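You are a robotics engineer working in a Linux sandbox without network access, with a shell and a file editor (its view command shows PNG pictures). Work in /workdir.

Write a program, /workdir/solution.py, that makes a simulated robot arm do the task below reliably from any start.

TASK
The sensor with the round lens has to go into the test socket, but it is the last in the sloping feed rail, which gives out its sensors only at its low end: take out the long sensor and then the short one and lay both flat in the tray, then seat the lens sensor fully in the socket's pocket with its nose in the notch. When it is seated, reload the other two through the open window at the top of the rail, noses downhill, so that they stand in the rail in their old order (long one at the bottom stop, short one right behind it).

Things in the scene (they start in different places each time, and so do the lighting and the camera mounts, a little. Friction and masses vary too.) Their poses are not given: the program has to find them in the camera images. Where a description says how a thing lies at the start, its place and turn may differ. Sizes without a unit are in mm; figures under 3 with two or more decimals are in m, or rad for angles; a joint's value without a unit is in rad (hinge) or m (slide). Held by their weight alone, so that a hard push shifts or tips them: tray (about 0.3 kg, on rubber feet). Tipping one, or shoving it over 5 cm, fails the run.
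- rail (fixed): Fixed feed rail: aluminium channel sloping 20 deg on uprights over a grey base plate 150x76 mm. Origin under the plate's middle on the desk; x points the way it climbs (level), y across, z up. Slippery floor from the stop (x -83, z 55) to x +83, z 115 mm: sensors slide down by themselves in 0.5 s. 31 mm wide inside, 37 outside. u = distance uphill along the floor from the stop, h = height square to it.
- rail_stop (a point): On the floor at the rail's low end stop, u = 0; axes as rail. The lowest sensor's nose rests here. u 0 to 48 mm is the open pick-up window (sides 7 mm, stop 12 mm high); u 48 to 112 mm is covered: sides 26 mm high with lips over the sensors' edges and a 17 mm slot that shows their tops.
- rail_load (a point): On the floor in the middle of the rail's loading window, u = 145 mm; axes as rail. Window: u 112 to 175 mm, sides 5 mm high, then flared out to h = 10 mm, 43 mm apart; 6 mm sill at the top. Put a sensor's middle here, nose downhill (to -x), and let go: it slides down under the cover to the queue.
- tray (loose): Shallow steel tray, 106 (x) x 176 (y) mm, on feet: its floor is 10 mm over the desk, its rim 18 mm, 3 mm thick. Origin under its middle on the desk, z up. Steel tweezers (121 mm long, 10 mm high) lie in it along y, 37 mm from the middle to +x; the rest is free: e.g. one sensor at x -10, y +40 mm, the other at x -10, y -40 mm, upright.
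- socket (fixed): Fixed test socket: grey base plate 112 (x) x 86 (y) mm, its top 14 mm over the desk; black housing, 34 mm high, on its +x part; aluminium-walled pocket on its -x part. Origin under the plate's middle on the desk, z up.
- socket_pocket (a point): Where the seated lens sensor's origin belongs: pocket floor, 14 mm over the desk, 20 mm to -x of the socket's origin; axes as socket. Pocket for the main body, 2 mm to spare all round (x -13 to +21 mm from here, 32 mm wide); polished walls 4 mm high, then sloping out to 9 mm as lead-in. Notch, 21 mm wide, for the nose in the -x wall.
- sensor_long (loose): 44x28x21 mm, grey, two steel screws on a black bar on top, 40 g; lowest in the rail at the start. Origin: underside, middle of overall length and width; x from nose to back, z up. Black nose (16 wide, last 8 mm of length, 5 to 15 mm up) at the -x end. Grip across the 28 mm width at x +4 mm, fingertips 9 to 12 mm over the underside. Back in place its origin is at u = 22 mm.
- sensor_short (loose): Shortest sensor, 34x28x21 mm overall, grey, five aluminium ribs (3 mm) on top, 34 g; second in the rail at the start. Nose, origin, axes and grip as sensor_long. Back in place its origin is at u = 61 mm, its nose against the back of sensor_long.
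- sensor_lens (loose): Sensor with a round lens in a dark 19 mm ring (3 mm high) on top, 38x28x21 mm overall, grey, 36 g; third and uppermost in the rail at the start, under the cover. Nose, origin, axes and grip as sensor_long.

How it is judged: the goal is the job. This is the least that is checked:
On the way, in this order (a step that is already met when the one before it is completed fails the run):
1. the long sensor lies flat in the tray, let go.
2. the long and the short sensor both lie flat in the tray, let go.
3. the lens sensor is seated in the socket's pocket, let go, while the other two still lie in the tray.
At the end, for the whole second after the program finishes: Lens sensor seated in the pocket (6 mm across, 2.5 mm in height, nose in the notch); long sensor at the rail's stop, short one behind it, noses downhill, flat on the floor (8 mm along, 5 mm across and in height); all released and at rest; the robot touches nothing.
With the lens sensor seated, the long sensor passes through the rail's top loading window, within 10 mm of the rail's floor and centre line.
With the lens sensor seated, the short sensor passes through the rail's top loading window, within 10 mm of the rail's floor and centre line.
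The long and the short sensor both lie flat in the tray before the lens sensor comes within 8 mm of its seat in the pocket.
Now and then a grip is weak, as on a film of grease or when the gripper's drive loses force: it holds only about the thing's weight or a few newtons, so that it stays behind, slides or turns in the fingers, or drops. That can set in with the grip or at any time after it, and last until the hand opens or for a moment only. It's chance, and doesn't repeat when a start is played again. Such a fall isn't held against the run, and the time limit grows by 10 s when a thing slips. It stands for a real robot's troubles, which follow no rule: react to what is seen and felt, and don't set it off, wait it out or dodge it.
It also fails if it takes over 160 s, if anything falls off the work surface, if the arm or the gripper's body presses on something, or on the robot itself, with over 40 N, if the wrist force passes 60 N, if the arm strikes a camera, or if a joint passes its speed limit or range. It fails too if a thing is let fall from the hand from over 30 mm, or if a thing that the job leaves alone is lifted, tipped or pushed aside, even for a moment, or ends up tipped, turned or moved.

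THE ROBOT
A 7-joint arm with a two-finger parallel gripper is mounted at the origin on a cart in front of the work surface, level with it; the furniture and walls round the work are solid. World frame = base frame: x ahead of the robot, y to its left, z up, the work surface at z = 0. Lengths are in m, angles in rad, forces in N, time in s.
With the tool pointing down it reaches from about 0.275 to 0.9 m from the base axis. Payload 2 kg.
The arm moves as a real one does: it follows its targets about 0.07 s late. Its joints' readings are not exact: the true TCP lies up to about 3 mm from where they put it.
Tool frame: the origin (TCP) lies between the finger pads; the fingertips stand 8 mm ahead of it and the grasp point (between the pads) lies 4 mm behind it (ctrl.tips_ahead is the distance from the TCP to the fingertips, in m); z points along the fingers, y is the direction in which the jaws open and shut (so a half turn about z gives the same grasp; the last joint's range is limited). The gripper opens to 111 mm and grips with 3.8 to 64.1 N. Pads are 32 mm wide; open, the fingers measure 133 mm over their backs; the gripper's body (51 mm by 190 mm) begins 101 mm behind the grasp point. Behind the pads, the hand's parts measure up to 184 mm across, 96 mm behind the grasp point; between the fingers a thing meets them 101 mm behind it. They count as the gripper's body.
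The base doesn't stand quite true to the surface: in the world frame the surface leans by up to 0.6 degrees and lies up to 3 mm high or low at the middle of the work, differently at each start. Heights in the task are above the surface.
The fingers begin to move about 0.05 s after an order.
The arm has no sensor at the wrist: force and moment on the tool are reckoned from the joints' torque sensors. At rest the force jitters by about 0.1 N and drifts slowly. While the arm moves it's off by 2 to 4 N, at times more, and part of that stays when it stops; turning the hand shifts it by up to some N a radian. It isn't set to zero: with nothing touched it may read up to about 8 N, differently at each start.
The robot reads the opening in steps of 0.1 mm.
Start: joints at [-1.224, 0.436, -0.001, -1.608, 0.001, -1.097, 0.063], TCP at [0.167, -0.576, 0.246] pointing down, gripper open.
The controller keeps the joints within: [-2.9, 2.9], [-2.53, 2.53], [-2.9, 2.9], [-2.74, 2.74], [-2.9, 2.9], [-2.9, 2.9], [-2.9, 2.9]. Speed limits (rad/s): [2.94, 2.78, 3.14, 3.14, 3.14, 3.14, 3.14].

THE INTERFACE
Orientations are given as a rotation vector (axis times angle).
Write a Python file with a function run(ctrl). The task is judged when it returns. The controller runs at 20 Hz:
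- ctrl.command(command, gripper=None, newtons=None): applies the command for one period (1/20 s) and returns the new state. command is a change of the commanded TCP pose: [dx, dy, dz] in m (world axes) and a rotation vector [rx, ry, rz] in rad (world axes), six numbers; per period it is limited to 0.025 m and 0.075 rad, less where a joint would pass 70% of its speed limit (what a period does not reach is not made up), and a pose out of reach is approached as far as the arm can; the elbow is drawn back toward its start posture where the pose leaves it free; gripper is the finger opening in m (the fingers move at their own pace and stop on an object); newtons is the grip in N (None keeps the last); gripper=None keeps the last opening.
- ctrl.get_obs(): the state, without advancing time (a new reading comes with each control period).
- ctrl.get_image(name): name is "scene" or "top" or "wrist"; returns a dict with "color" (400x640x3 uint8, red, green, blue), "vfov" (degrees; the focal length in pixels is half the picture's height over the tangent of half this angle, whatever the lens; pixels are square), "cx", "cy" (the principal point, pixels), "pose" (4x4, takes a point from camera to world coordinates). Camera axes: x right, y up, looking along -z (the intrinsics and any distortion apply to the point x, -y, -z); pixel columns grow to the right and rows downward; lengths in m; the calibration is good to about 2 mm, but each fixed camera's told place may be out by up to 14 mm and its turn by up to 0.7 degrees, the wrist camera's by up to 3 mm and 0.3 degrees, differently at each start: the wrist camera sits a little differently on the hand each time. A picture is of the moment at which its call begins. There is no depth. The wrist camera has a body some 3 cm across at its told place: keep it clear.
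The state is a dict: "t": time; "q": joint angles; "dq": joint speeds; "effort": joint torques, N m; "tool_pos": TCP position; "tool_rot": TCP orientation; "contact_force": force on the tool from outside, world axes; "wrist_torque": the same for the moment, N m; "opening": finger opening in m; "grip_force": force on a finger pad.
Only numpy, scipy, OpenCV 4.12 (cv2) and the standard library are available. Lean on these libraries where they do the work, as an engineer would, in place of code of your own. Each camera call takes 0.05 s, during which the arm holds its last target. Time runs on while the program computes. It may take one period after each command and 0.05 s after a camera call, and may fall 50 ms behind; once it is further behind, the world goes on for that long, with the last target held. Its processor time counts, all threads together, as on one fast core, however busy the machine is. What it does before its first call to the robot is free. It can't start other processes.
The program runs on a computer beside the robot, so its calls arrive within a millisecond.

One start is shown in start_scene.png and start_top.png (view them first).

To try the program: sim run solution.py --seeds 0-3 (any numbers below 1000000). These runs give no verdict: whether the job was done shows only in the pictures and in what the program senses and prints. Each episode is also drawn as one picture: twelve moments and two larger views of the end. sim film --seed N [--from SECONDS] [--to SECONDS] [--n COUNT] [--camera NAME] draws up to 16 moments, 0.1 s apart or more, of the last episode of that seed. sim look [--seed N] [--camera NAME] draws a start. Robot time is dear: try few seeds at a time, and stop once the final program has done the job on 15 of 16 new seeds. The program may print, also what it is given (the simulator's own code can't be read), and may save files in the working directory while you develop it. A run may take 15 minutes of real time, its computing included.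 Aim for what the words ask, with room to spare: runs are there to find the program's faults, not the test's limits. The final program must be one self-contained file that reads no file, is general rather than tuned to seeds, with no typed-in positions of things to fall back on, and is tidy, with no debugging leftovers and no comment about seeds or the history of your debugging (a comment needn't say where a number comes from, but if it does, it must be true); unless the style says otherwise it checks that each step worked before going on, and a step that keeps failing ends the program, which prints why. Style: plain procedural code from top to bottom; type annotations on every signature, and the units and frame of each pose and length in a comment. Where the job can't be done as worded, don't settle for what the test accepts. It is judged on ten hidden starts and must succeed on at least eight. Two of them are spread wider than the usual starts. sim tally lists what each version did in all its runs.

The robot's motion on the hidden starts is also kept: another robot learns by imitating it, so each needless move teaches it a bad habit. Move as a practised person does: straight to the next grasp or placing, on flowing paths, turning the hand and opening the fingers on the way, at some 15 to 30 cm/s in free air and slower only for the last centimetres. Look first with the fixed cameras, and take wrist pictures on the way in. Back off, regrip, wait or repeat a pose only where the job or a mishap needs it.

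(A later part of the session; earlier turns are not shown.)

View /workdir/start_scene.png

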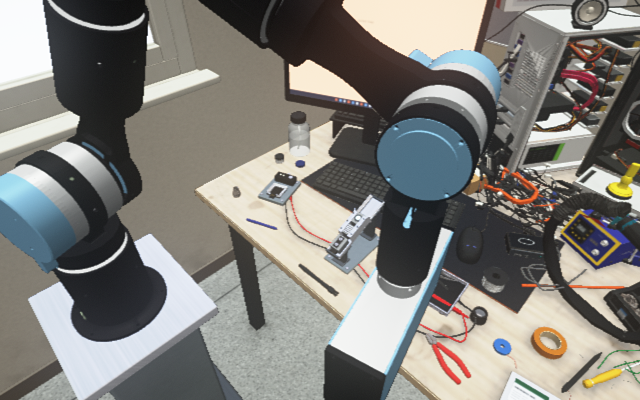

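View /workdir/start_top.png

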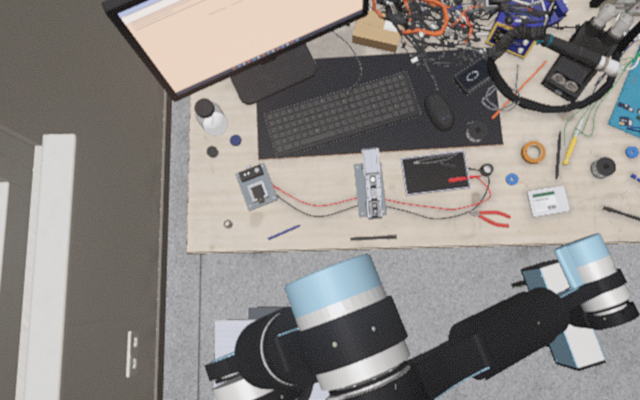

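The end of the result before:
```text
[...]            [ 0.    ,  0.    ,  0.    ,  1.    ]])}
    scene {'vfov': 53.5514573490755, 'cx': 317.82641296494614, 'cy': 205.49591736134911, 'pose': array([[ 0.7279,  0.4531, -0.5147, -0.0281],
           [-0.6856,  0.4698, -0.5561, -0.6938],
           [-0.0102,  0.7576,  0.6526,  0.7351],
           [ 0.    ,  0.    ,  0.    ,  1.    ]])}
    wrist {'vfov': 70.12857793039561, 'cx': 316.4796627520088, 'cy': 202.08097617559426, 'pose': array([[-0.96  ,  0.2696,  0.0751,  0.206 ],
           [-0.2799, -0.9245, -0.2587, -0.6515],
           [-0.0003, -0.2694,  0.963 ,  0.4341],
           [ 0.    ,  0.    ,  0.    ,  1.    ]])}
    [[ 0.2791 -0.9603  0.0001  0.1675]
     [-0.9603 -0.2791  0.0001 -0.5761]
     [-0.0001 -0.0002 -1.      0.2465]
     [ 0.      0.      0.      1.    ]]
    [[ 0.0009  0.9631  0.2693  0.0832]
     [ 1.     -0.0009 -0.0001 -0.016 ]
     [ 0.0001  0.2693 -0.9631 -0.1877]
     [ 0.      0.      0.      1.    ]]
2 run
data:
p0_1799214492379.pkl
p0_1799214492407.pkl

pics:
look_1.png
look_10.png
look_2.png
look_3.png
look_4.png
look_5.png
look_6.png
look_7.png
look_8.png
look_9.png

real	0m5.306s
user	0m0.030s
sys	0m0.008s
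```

```bash
cd /workdir; cat > u.py <<'E'
import numpy as np, cv2, pickle, glob
from scipy.spatial.transform import Rotation as R
np.set_printoptions(precision=4,suppress=True,linewidth=160)
def proj(im,P):
    f=200/np.tan(np.radians(im['vfov']/2)); T=im['pose']
    c=(P-T[:3,3])@T[:3,:3]
    return np.stack([im['cx']+f*c[...,0]/-c[...,2], im['cy']-f*c[...,1]/-c[...,2]],-1)
def back(im,uv,z):
    f=200/np.tan(np.radians(im['vfov']/2)); T=im['pose']
    d=T[:3,:3]@np.array([(uv[0]-im['cx'])/f,-(uv[1]-im['cy'])/f,-1]); return T[:3,3]+d*(z-T[2,3])/d[2]
E
python3 -c "
from u import *
out=[]
for f in sorted(glob.glob('data/p0*')):
    im=pickle.load(open(f,'rb'))['top']
    X,Y=np.meshgrid(np.arange(.70,.30,-.0007),np.arange(.3,-.65,-.0007),indexing='ij')
    uv=proj(im,np.stack([X,Y,0*X+.014],-1)).astype(np.float32)
    out.append(cv2.remap(im['color'],uv[...,0],uv[...,1],cv2.INTER_CUBIC)[...,::-1])
cv2.imwrite('m.png',np.vstack(out))
"
```

View /workdir/m.png

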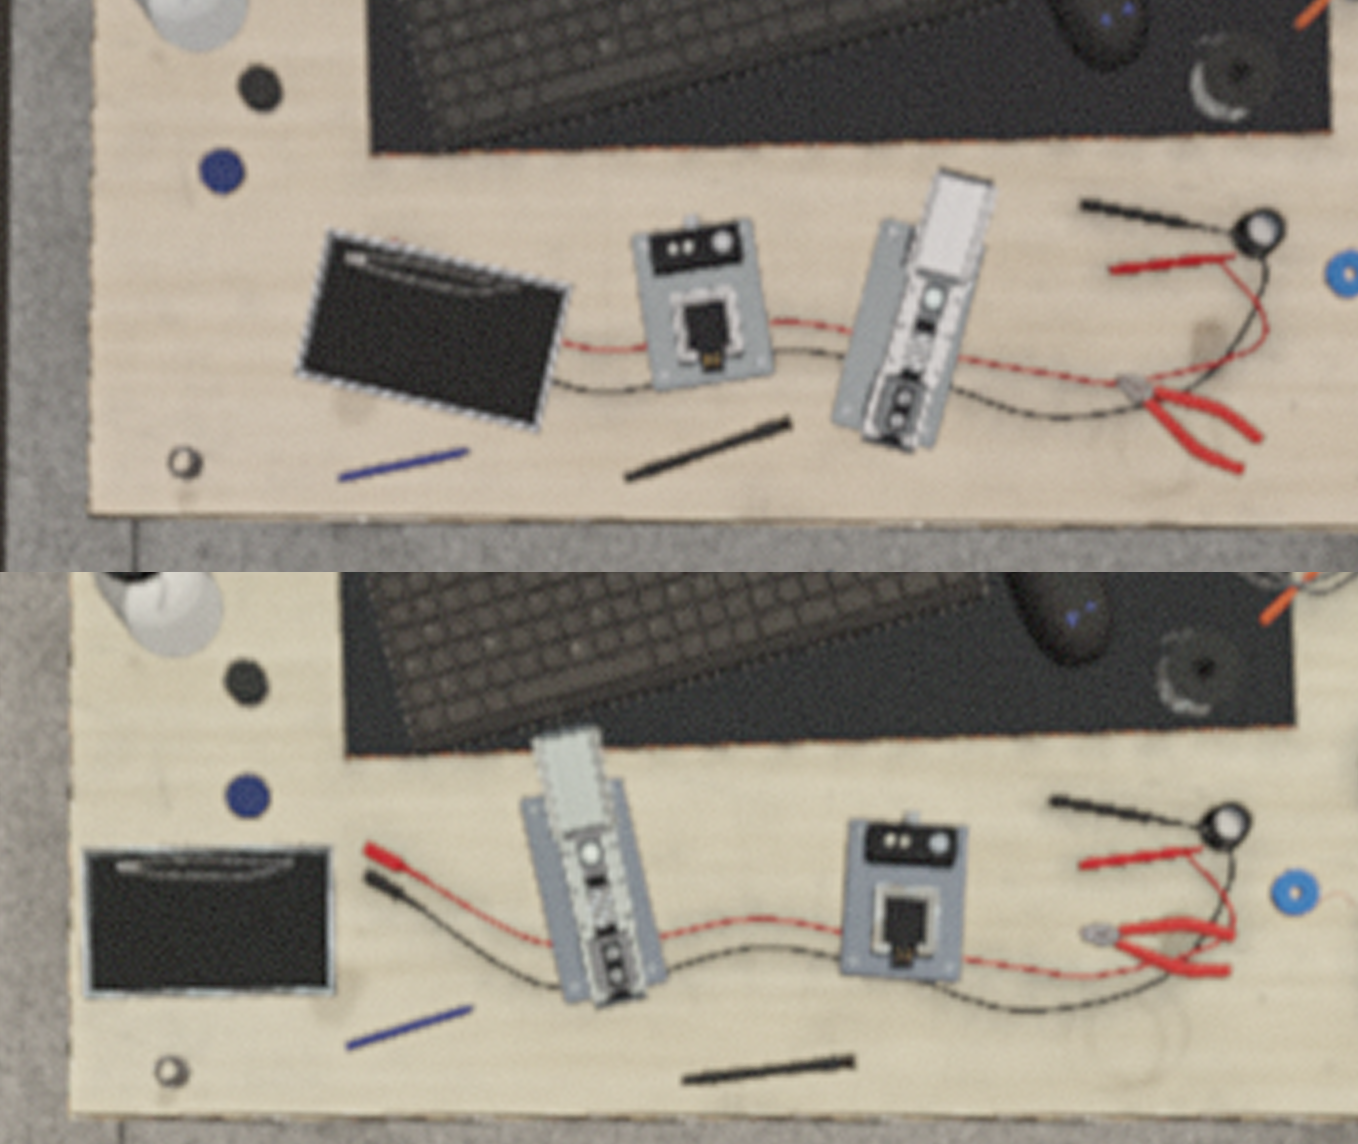

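```bash
cd /workdir; cat > probe1.py <<'E'
import numpy as np, pickle, time
from scipy.spatial.transform import Rotation as R
def run(ctrl):
    o=ctrl.get_obs(); st={'p':o['tool_pos'].copy(),'r':R.from_rotvec(o['tool_rot'])}
    log=[];views=[]
    def down(yaw,tilt=0): return R.from_euler('ZYX',[yaw,-tilt,180],degrees=True)
    def snap(tag):
        o=ctrl.get_obs(); im=ctrl.get_image('wrist'); im['obs']=o; im['obs2']=ctrl.get_obs(); im['tag']=tag; views.append(im)
    def go(p,r,tag,mid=False):
        p=np.array(p);p0,r0=st['p'],st['r'];rv=(r*r0.inv()).as_rotvec()
        n=int(max(np.linalg.norm(p-p0)/.18,np.linalg.norm(rv)/.6,.4)*20)
        s0=0
        for i in range(1,n+1):
            t=i/n;s=t*t*(3-2*t)
            o=ctrl.command(np.r_[(p-p0)*(s-s0),rv*(s-s0)]);s0=s;log.append((o,p0+(p-p0)*s))
            if mid and i==n//2: snap(tag+'_mid')
        st['p'],st['r']=p,r
        for i in range(6): o=ctrl.command(np.zeros(6));log.append((o,p))
        print(tag,np.round(o['tool_pos']-p,4),np.round((R.from_rotvec(o['tool_rot'])*r.inv()).as_rotvec(),4),np.round(o['q'],2),np.round(o['contact_force'],1))
        snap(tag)
    def at(c,yaw,l): return np.r_[c,0]+R.from_euler('z',yaw,degrees=True).apply(l)
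    rail=([.4655,-.337],-14);sock=([.4865,-.192],8);tray=([.469,-.004],-13)
    go(at(*rail,[-.1,-.08,.22]),down(-30),'rail0',1)
    go(at(*rail,[-.03,0,.18]),down(-14),'rail1',1)
    go(at(*rail,[-.09,0,.15]),down(-14,20),'rail2')
    go(at(*rail,[-.075,0,.115]),down(-14,20),'rail3')
    go(at(*rail,[.03,0,.16]),down(-14,20),'rail4',1)
    go(at(*rail,[-.03,.09,.13]),down(-14,0),'rail5')
    go(at(*sock,[-.03,0,.13]),down(8),'sock0')
    go(at(*sock,[-.03,0,.055]),down(8),'sock1')
    go(at(*sock,[-.05,.08,.07]),down(8),'sock2')
    go(at(*tray,[-.03,0,.14]),down(-13),'tray0',1)
    go(at(*tray,[-.02,.04,.06]),down(-13),'tray1')
    pickle.dump((views,log),open('data/p1.pkl','wb'))
E
time sim run probe1.py --seeds 0; python3 -c "
from u import *
v,l=pickle.load(open('data/p1.pkl','rb'))
print([(i,x['tag'],x['obs']['t'],x['obs2']['t']) for i,x in enumerate(v)])
ims=[x['color'][...,::-1] for x in v]
cv2.imwrite('m.png',np.vstack([np.hstack(ims[i:i+3]) for i in range(0,15,3)]))
"
```

View /workdir/m.png

```text
seed 0: ran (12.2 s)
  peaks (forces smoothed over 0.04 s; joint_speed as a share of its limit): {'wrist_N': 2.76, 'joint_speed': 0.47}
  printed:
    rail0 [-0.0012 -0.0013  0.0009] [-0.0017 -0.0009 -0.0018] [-0.87  0.31  0.13 -1.86 -0.05 -0.97 -0.2 ] [-3.   2.9 -5.9]
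    rail1 [-0.0011 -0.0019  0.0006] [-0.0013 -0.0007 -0.0021] [-0.7   0.39  0.15 -1.86 -0.08 -0.9  -0.26] [-5.2  0.5 -6.1]
    rail2 [ 0.0014 -0.0006  0.001 ] [-0.0019 -0.0023  0.002 ] [-0.89  0.23  0.18 -2.24  0.32 -0.38 -0.76] [-5.7  0.6 -8.2]
    rail3 [ 0.0007 -0.001   0.0017] [-0.0026 -0.0033  0.0001] [-0.86  0.32  0.16 -2.23  0.36 -0.29 -0.8 ] [-5.2  0.8 -8.8]
    rail4 [-0.001  -0.0005  0.0001] [-0.      0.0001 -0.0005] [-0.66  0.39  0.05 -1.98  0.24 -0.47 -0.57] [-5.   0.6 -7.7]
    rail5 [-0.001  -0.0022  0.0009] [-0.0007 -0.002  -0.004 ] [-0.36  0.46 -0.07 -1.92  0.05 -0.76 -0.21] [-5.   1.7 -6.1]
    sock0 [-0.0005 -0.0011  0.001 ] [-0.0005 -0.0012 -0.0003] [-0.34  0.41  0.01 -1.99 -0.   -0.73 -0.47] [-7.1 -1.9 -5.7]
    sock1 [ 0.0011 -0.001   0.0027] [-0.0013 -0.0052  0.0001] [-0.32  0.54 -0.01 -2.04  0.01 -0.56 -0.48] [-6.3 -1.3 -5.2]
    sock2 [-0.0002 -0.0017  0.0002] [-0.     -0.0009 -0.0028] [-0.15  0.46 -0.05 -2.15  0.05 -0.53 -0.37] [-6.8 -1.5 -5.6]
    tray0 [ 0.0004 -0.0025  0.0008] [-0.0005 -0.0022 -0.0051] [ 0.22  0.35 -0.16 -2.08  0.08 -0.71  0.24] [-5.6 -0.8 -4.5]
    tray1 [ 0.0008 -0.0001  0.0025] [ 0.0008 -0.0049 -0.    ] [ 0.25  0.51 -0.11 -2.1   0.11 -0.53  0.29] [-6.   1.  -4.3]
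seed 0 drawn, picture: /workdir/pics/film_3_0.png
1 run
[(0, 'rail0_mid', 0.7, 0.75), (1, 'rail0', 1.75, 1.8), (2, 'rail1_mid', 2.1, 2.15), (3, 'rail1', 2.75, 2.8), (4, 'rail2', 3.65, 3.7), (5, 'rail3', 4.4, 4.45), (6, 'rail4_mid', 4.75, 4.8), (7, 'rail4', 5.4, 5.45), (8, 'rail5', 6.35, 6.4), (9, 'sock0', 7.3, 7.35), (10, 'sock1', 8.05, 8.1), (11, 'sock2', 8.85, 8.9), (12, 'tray0_mid', 9.25, 9.3), (13, 'tray0', 10.0, 10.05), (14, 'tray1', 10.85, 10.9)]

real	0m35.152s
user	0m0.042s
sys	0m0.012s
```

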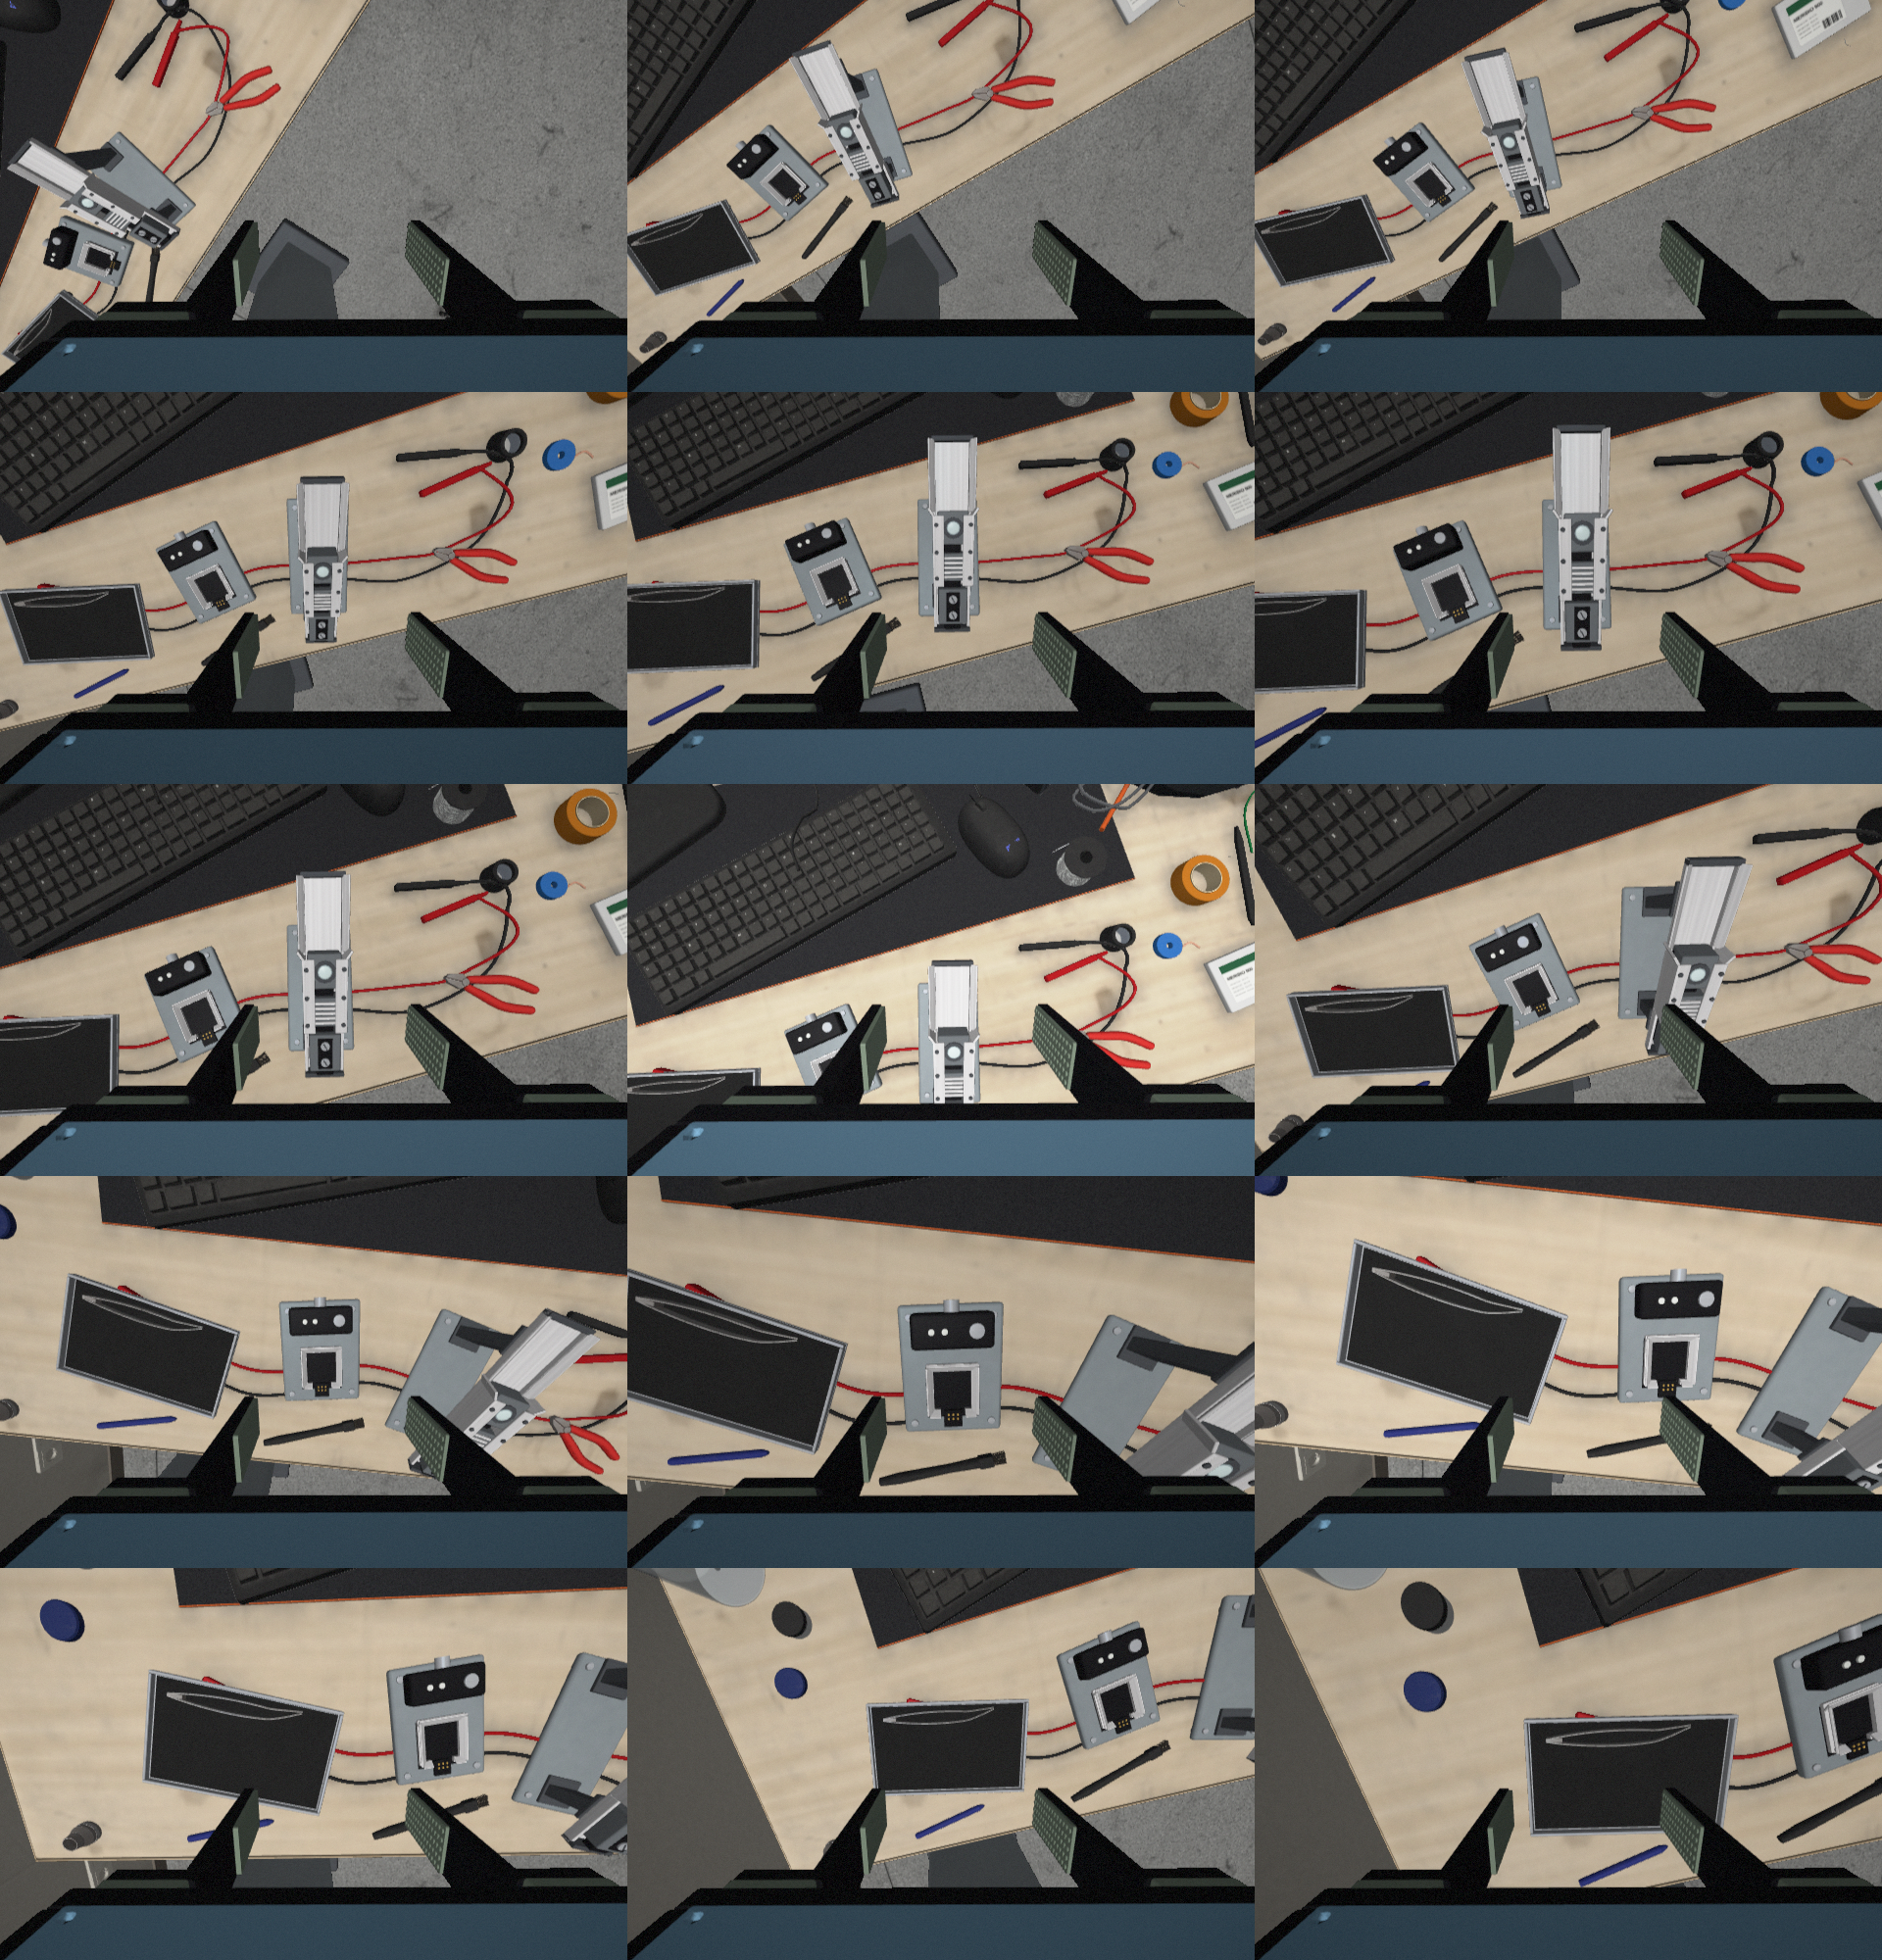

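```bash
cd /workdir; python3 -c "
from u import *
v,l=pickle.load(open('data/p1.pkl','rb'))
def z(i,x,y,w,h,k): return cv2.resize(v[i]['color'][y:y+h,x:x+w,::-1],None,fx=k,fy=k,interpolation=cv2.INTER_CUBIC)
cv2.imwrite('m.png',np.hstack([z(5,280,25,110,250,5),z(8,360,55,150,250,5),z(3,280,45,90,250,5)]))
cv2.imwrite('m2.png',np.vstack([np.hstack([z(10,265,115,130,160,5),z(12,380,75,130,160,5)]),z(14,220,135,260,200,5)]))
"
```

View /workdir/m.png

View /workdir/m2.png

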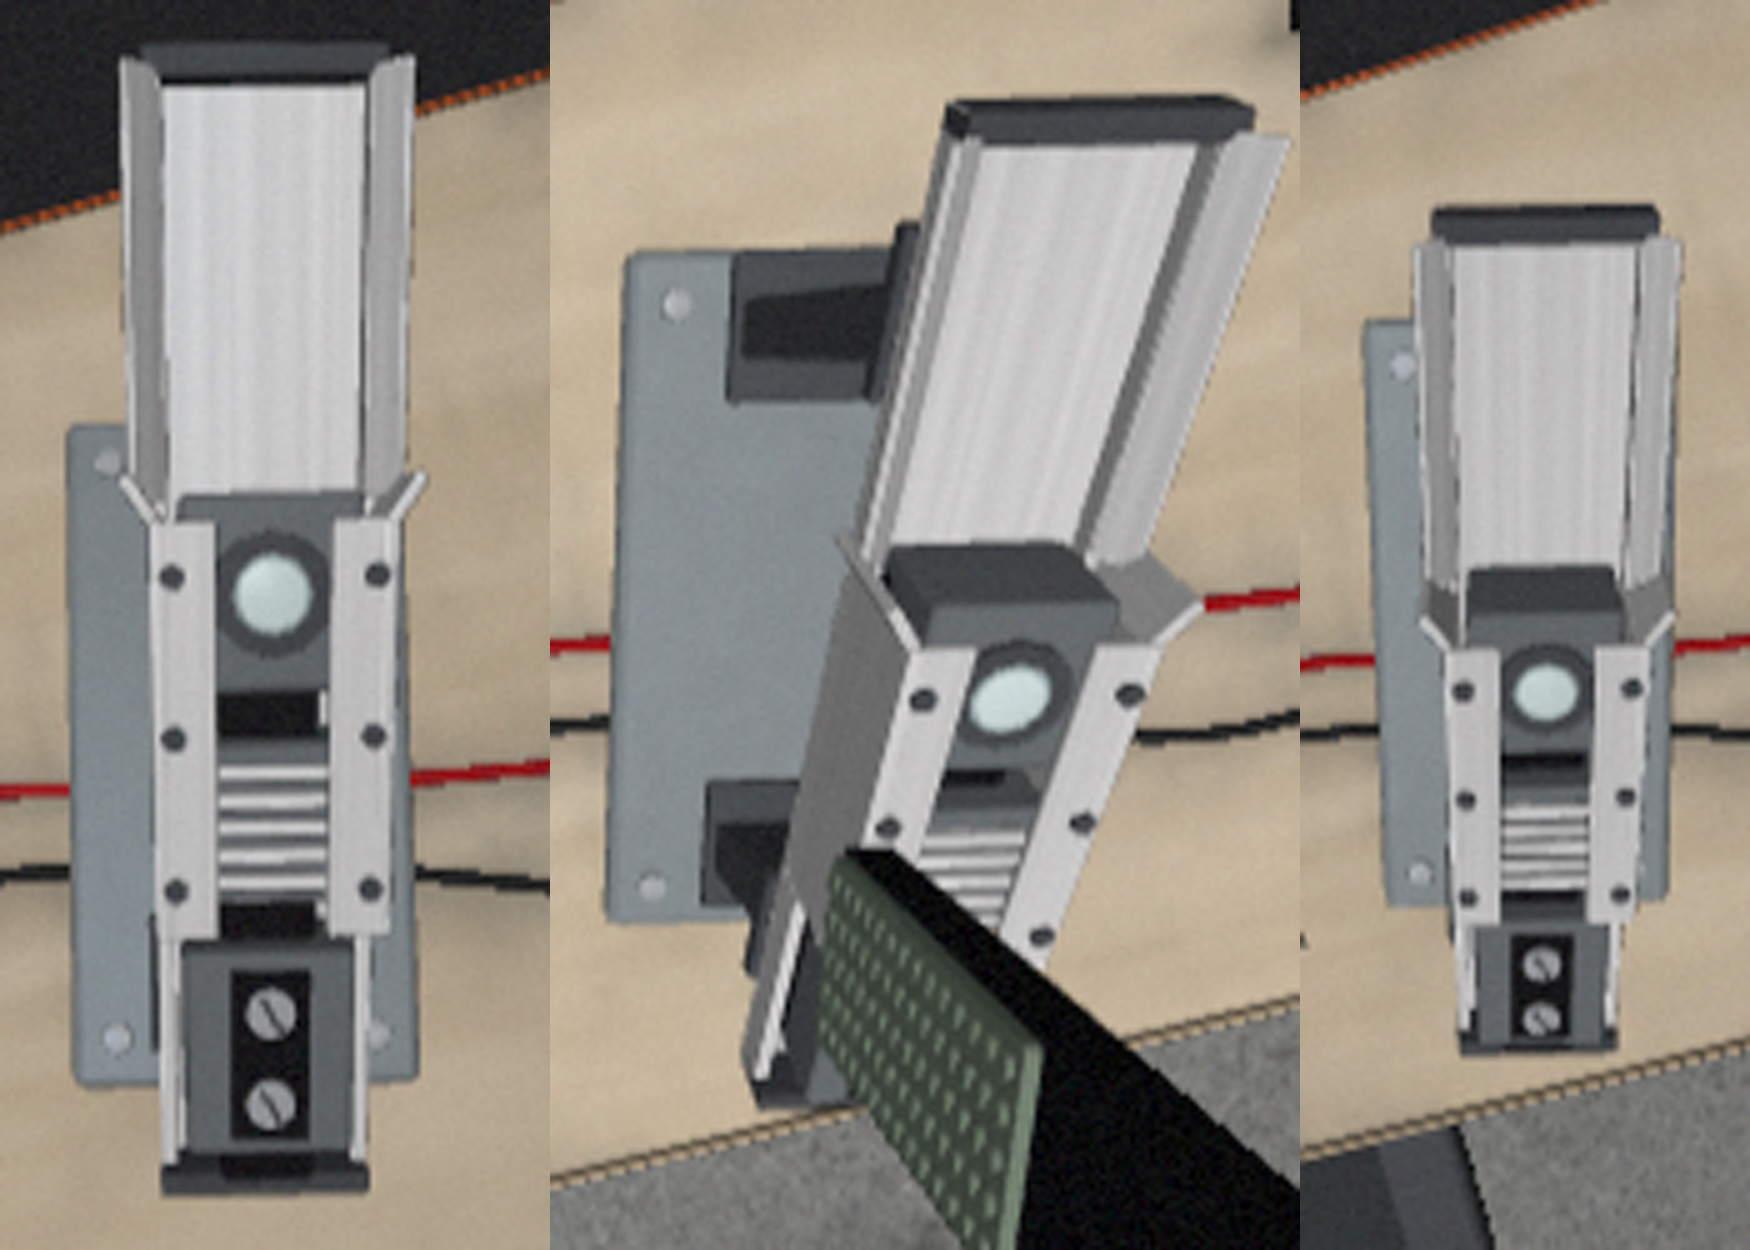

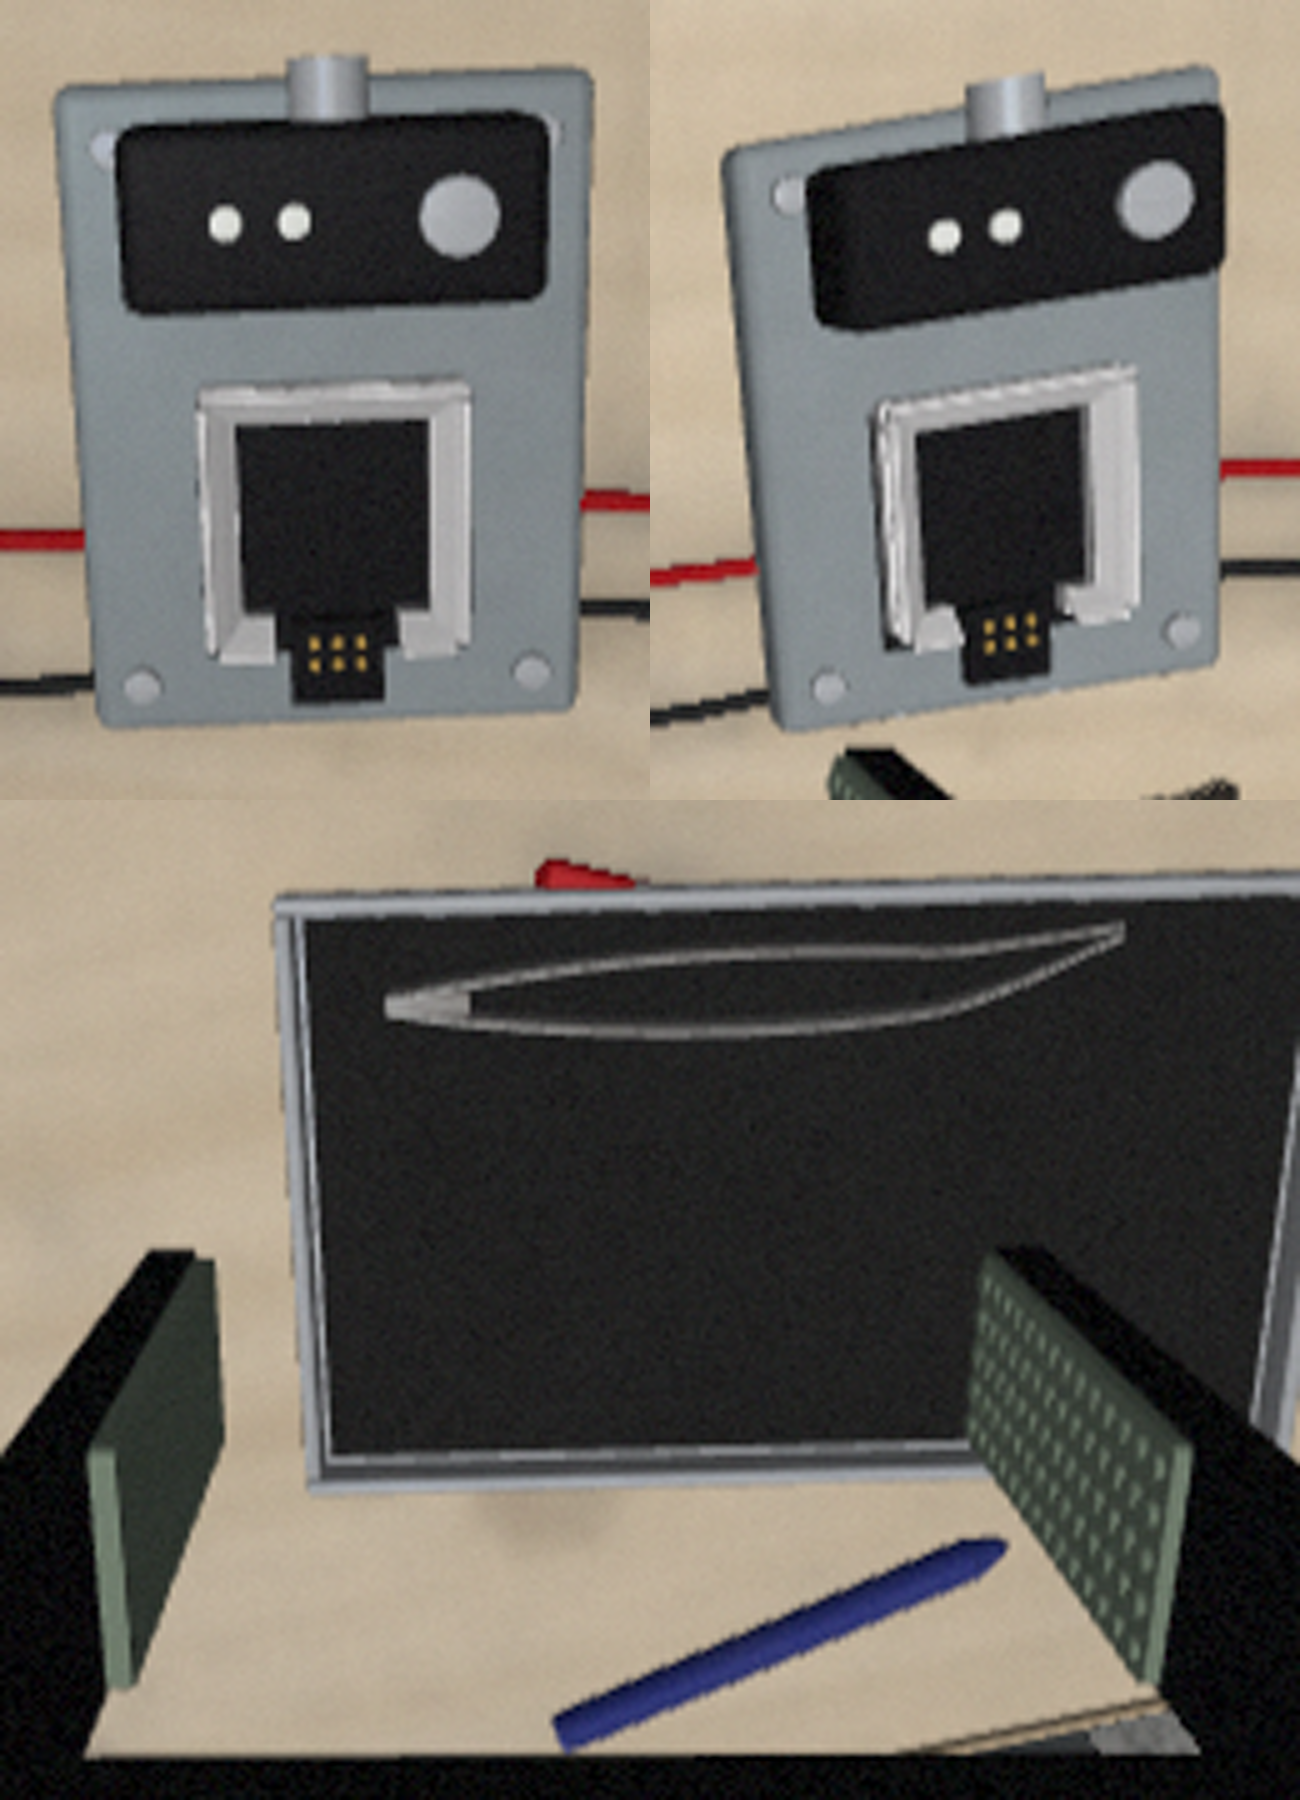

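```bash
cd /workdir; mkdir -p looks; time (for s in $(seq 0 29); do for c in top wrist; do f=$(sim look --seed $s --camera $c | awk '{print $2}'); mv $f looks/${c}_$s.png; done; done)
python3 -c "
from u import *
ims=[cv2.imread(f'looks/top_{i}.png')[110:270,150:530] for i in range(8,30)]
cv2.imwrite('m.png',np.vstack([np.hstack(ims[i:i+4]) for i in range(0,20,4)]))
v,l=pickle.load(open('data/p1.pkl','rb'))
for o,p in l[:75]: print(o['t'],(o['tool_pos']-p)*1000,o['dq'][0].round(2),o['contact_force'])
im=v[10];T=np.eye(4);T[:3,:3]=R.from_rotvec(im['obs']['tool_rot']).as_matrix();T[:3,3]=im['obs']['tool_pos']
for x in v[:3]:
    T1=np.eye(4);T1[:3,:3]=R.from_rotvec(x['obs']['tool_rot']).as_matrix();T1[:3,3]=x['obs']['tool_pos'];print((np.linalg.inv(T1)@x['pose'])[:3].ravel())
k=6;big=cv2.resize((255*(im['color'][210:350,190:530,::-1]/255)**.6).astype('uint8'),None,fx=k,fy=k,interpolation=cv2.INTER_CUBIC)
P=np.array([[x,y,z] for x in(-.016,.016) for y in (-.05557,.05557) for z in (.008,-.03)])@T[:3,:3].T+T[:3,3]
for q in proj(im,P): cv2.circle(big,tuple(((q-[190,210]+.5)*k).astype(int)),3,(0,0,255),-1)
cv2.imwrite('m2.png',big)
"
```

View /workdir/m.png

View /workdir/m2.png

```text
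0.05 [-0.6731 -0.694   0.095 ] -0.0 [ 2.1641  2.9612 -4.8978]
0.1 [-2.5856 -2.4949  0.2539] 0.02 [ 1.8563  2.4104 -4.6029]
0.15 [-4.9941 -4.587   0.2034] 0.05 [ 0.9997  2.1507 -4.6706]
0.2 [-7.1211 -6.3373  0.0691] 0.1 [-0.2745  1.9723 -5.1025]
0.25 [-8.4683 -7.4996  0.0663] 0.15 [ 0.0343  1.5829 -5.5458]
0.3 [-9.1609 -8.3265  0.3422] 0.19 [-0.3924  0.7488 -4.9463]
0.35 [-9.4878 -9.0463  0.8528] 0.22 [-0.2101  1.6983 -4.8355]
0.4 [-9.6979 -9.7126  1.4676] 0.25 [ 0.2904  1.9084 -4.6081]
0.45 [ -9.9115 -10.3022   2.0275] 0.28 [-0.1784  1.9725 -5.4473]
0.5 [-10.1704 -10.8      2.4518] 0.29 [-0.0529  2.2429 -5.8025]
0.55 [-10.4593 -11.1855   2.7257] 0.31 [-0.6276  2.5059 -5.5503]
0.6 [-10.7374 -11.4651   2.8853] 0.32 [-0.482   2.5265 -5.9547]
0.65 [-10.944  -11.6294   2.9832] 0.34 [-0.5074  2.9617 -4.4877]
0.7 [-11.0198 -11.6642   3.0583] 0.35 [-1.7093  2.9424 -5.6733]
0.8 [-4.7822 -5.6579  3.0288] 0.18 [-1.1206  4.4351 -4.9719]
0.85 [ -9.5783 -11.3033   3.7019] 0.22 [-2.2681  1.429  -3.904 ]
0.9 [-12.3726 -13.8561   3.2295] 0.3 [-2.7006  1.7394 -5.294 ]
0.95 [-12.828  -13.4216   2.5144] 0.35 [-2.5564  1.7215 -5.4045]
1.0 [-11.904  -12.0929   2.1749] 0.36 [-1.9608  3.1612 -5.9022]
1.05 [-10.5312 -10.8671   2.2099] 0.35 [-2.2159  2.9605 -5.6601]
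1.1 [-9.1987 -9.8172  2.3547] 0.33 [-2.6083  2.5108 -5.5259]
1.15 [-8.0151 -8.7864  2.4162] 0.31 [-2.5282  2.4244 -5.8173]
1.2 [-6.8889 -7.6916  2.3461] 0.29 [-2.359   3.2086 -5.5373]
1.25 [-5.7333 -6.5346  2.1477] 0.26 [-2.8632  1.8302 -4.9649]
1.3 [-4.5199 -5.3039  1.8532] 0.22 [-3.6995  2.0098 -4.3069]
1.35 [-3.216  -3.9737  1.5052] 0.19 [-3.675   1.8106 -4.7947]
1.4 [-1.8077 -2.5407  1.2051] 0.15 [-3.4693  3.2287 -5.9557]
1.45 [-0.0275 -0.8518  1.0374] 0.11 [-3.2302  2.9792 -5.5766]
1.5 [1.2281 0.2292 1.0597] 0.07 [-3.1058  2.8847 -5.4922]
1.55 [0.867  0.2894 1.0908] 0.05 [-3.586   2.5053 -5.4252]
1.6 [-0.0786 -0.1629  1.0798] 0.04 [-3.6838  2.8451 -5.6264]
1.65 [-0.8678 -0.7964  1.063 ] 0.04 [-3.0602  2.7169 -5.6333]
1.7 [-1.2063 -1.2254  1.0115] 0.05 [-3.356   2.626  -5.6753]
1.75 [-1.1609 -1.3451  0.9113] 0.05 [-2.9968  2.8523 -5.9014]
1.85 [-2.3156 -2.2177  1.446 ] 0.04 [-3.2488  2.5186 -5.6196]
1.9 [-5.9818 -4.7597  3.2092] 0.09 [-4.3676  2.0371 -5.5014]
1.95 [-9.675  -8.0929  5.4144] 0.18 [-4.5193  1.9442 -5.2222]
2.0 [-12.5858 -10.9915   7.1973] 0.27 [-5.3915  1.4116 -5.4702]
2.05 [-14.136  -12.2871   8.0563] 0.34 [-4.9417  1.0545 -5.4513]
2.1 [-14.264  -11.9793   8.1253] 0.38 [-5.8286  1.1663 -5.8796]
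2.2 [-6.7402 -4.475   4.0688] 0.2 [-4.8593  2.9147 -5.8571]
2.25 [-11.1621  -7.6412   5.756 ] 0.24 [-7.1648  0.7281 -4.7164]
2.3 [-12.2567  -9.0022   6.1494] 0.3 [-6.948   1.3219 -4.8425]
2.35 [-10.4277  -7.3688   5.0975] 0.3 [-5.0252  0.3392 -6.4661]
2.4 [-6.7001 -4.0628  3.1517] 0.27 [-5.0322  1.6831 -6.7541]
2.45 [-1.9656 -0.1668  0.6967] 0.2 [-4.3535  2.0897 -6.0354]
2.5 [ 1.4704  2.6263 -1.1695] 0.12 [-4.2167  1.4152 -6.8602]
2.55 [ 2.1484  2.9177 -1.5024] 0.05 [-4.6844  1.0111 -6.3572]
2.6 [ 1.2691  1.4769 -0.9696] 0.02 [-4.8579  0.688  -6.0524]
2.65 [ 0.0676 -0.1888 -0.3334] 0.02 [-4.7034  0.4964 -5.9806]
2.7 [-0.7733 -1.3868  0.226 ] 0.03 [-5.1369  0.5283 -6.1149]
2.75 [-1.0657 -1.9178  0.6101] 0.05 [-5.231   0.4896 -6.1097]
2.85 [ 0.7379 -2.011   1.6452] 0.02 [-5.3237  0.4458 -5.9523]
2.9 [ 5.4375 -2.5729  2.78  ] -0.0 [-3.2556 -0.0388 -4.9108]
2.95 [10.6218 -2.9123  3.149 ] -0.06 [-2.098   0.0417 -4.4026]
3.0 [13.7284 -2.6129  3.0614] -0.15 [-2.4649  0.0948 -5.7941]
3.05 [14.5116 -2.0035  3.2432] -0.26 [-2.1411  0.5344 -6.5722]
3.1 [13.9517 -1.4507  3.9571] -0.38 [-3.5767  0.758  -6.4342]
3.15 [12.6418 -1.1185  4.9376] -0.51 [-4.5448 -0.0925 -7.3026]
3.2 [10.4513 -1.0839  5.684 ] -0.65 [-5.6783  0.0892 -6.8504]
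3.25 [ 7.7485 -0.8374  5.7829] -0.75 [-5.4958  0.3807 -6.3996]
3.3 [ 4.4327 -0.4809  5.0959] -0.76 [-6.3686  1.2701 -7.8644]
3.35 [ 0.2365 -0.4207  3.7099] -0.6 [-6.6379  1.1763 -7.9059]
3.4 [-3.4132 -1.2722  2.5573] -0.28 [-6.958   1.2078 -7.9315]
3.45 [-4.4638 -2.8956  2.3674] 0.01 [-6.6813 -0.0842 -7.4609]
3.5 [-3.2689 -3.6268  2.4363] 0.14 [-6.2035  0.8908 -7.1299]
3.55 [-1.2948 -3.1857  2.2023] 0.17 [-6.0715  0.9123 -7.4368]
3.6 [ 0.3756 -1.9169  1.6309] 0.14 [-5.9398  0.7163 -7.9057]
3.65 [ 1.4125 -0.5606  1.0202] 0.11 [-5.6783  0.6094 -8.239 ]
3.75 [1.2656 0.9599 1.8969] 0.03 [-5.8195  0.5565 -8.1736]
3.8 [-0.1951  1.402   5.2388] 0.03 [-6.1908  0.7035 -7.2247]
3.85 [-1.3161  0.8223  8.8945] 0.05 [-6.336   0.4124 -6.3505]
3.9 [-1.8867 -0.0623 11.1525] 0.06 [-5.7305  0.2719 -6.5468]
3.95 [-2.2527 -0.4641 11.1559] 0.06 [-5.8851  0.6794 -6.7578]
4.0 [-2.6618 -0.4747  9.0906] 0.06 [-5.8963  1.268  -7.0063]
[ 0.0009  0.9631  0.2693  0.0832  1.     -0.0009 -0.0001 -0.016   0.0001  0.2693 -0.9631 -0.1877]
[ 0.0009  0.9631  0.2693  0.0832  1.     -0.0009 -0.0001 -0.016   0.0001  0.2693 -0.9631 -0.1877]
[ 0.0009  0.9631  0.2693  0.0832  1.     -0.0009 -0.0001 -0.016   0.0001  0.2693 -0.9631 -0.1877]

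real	1m58.653s
user	0m2.114s
sys	0m0.585s
```

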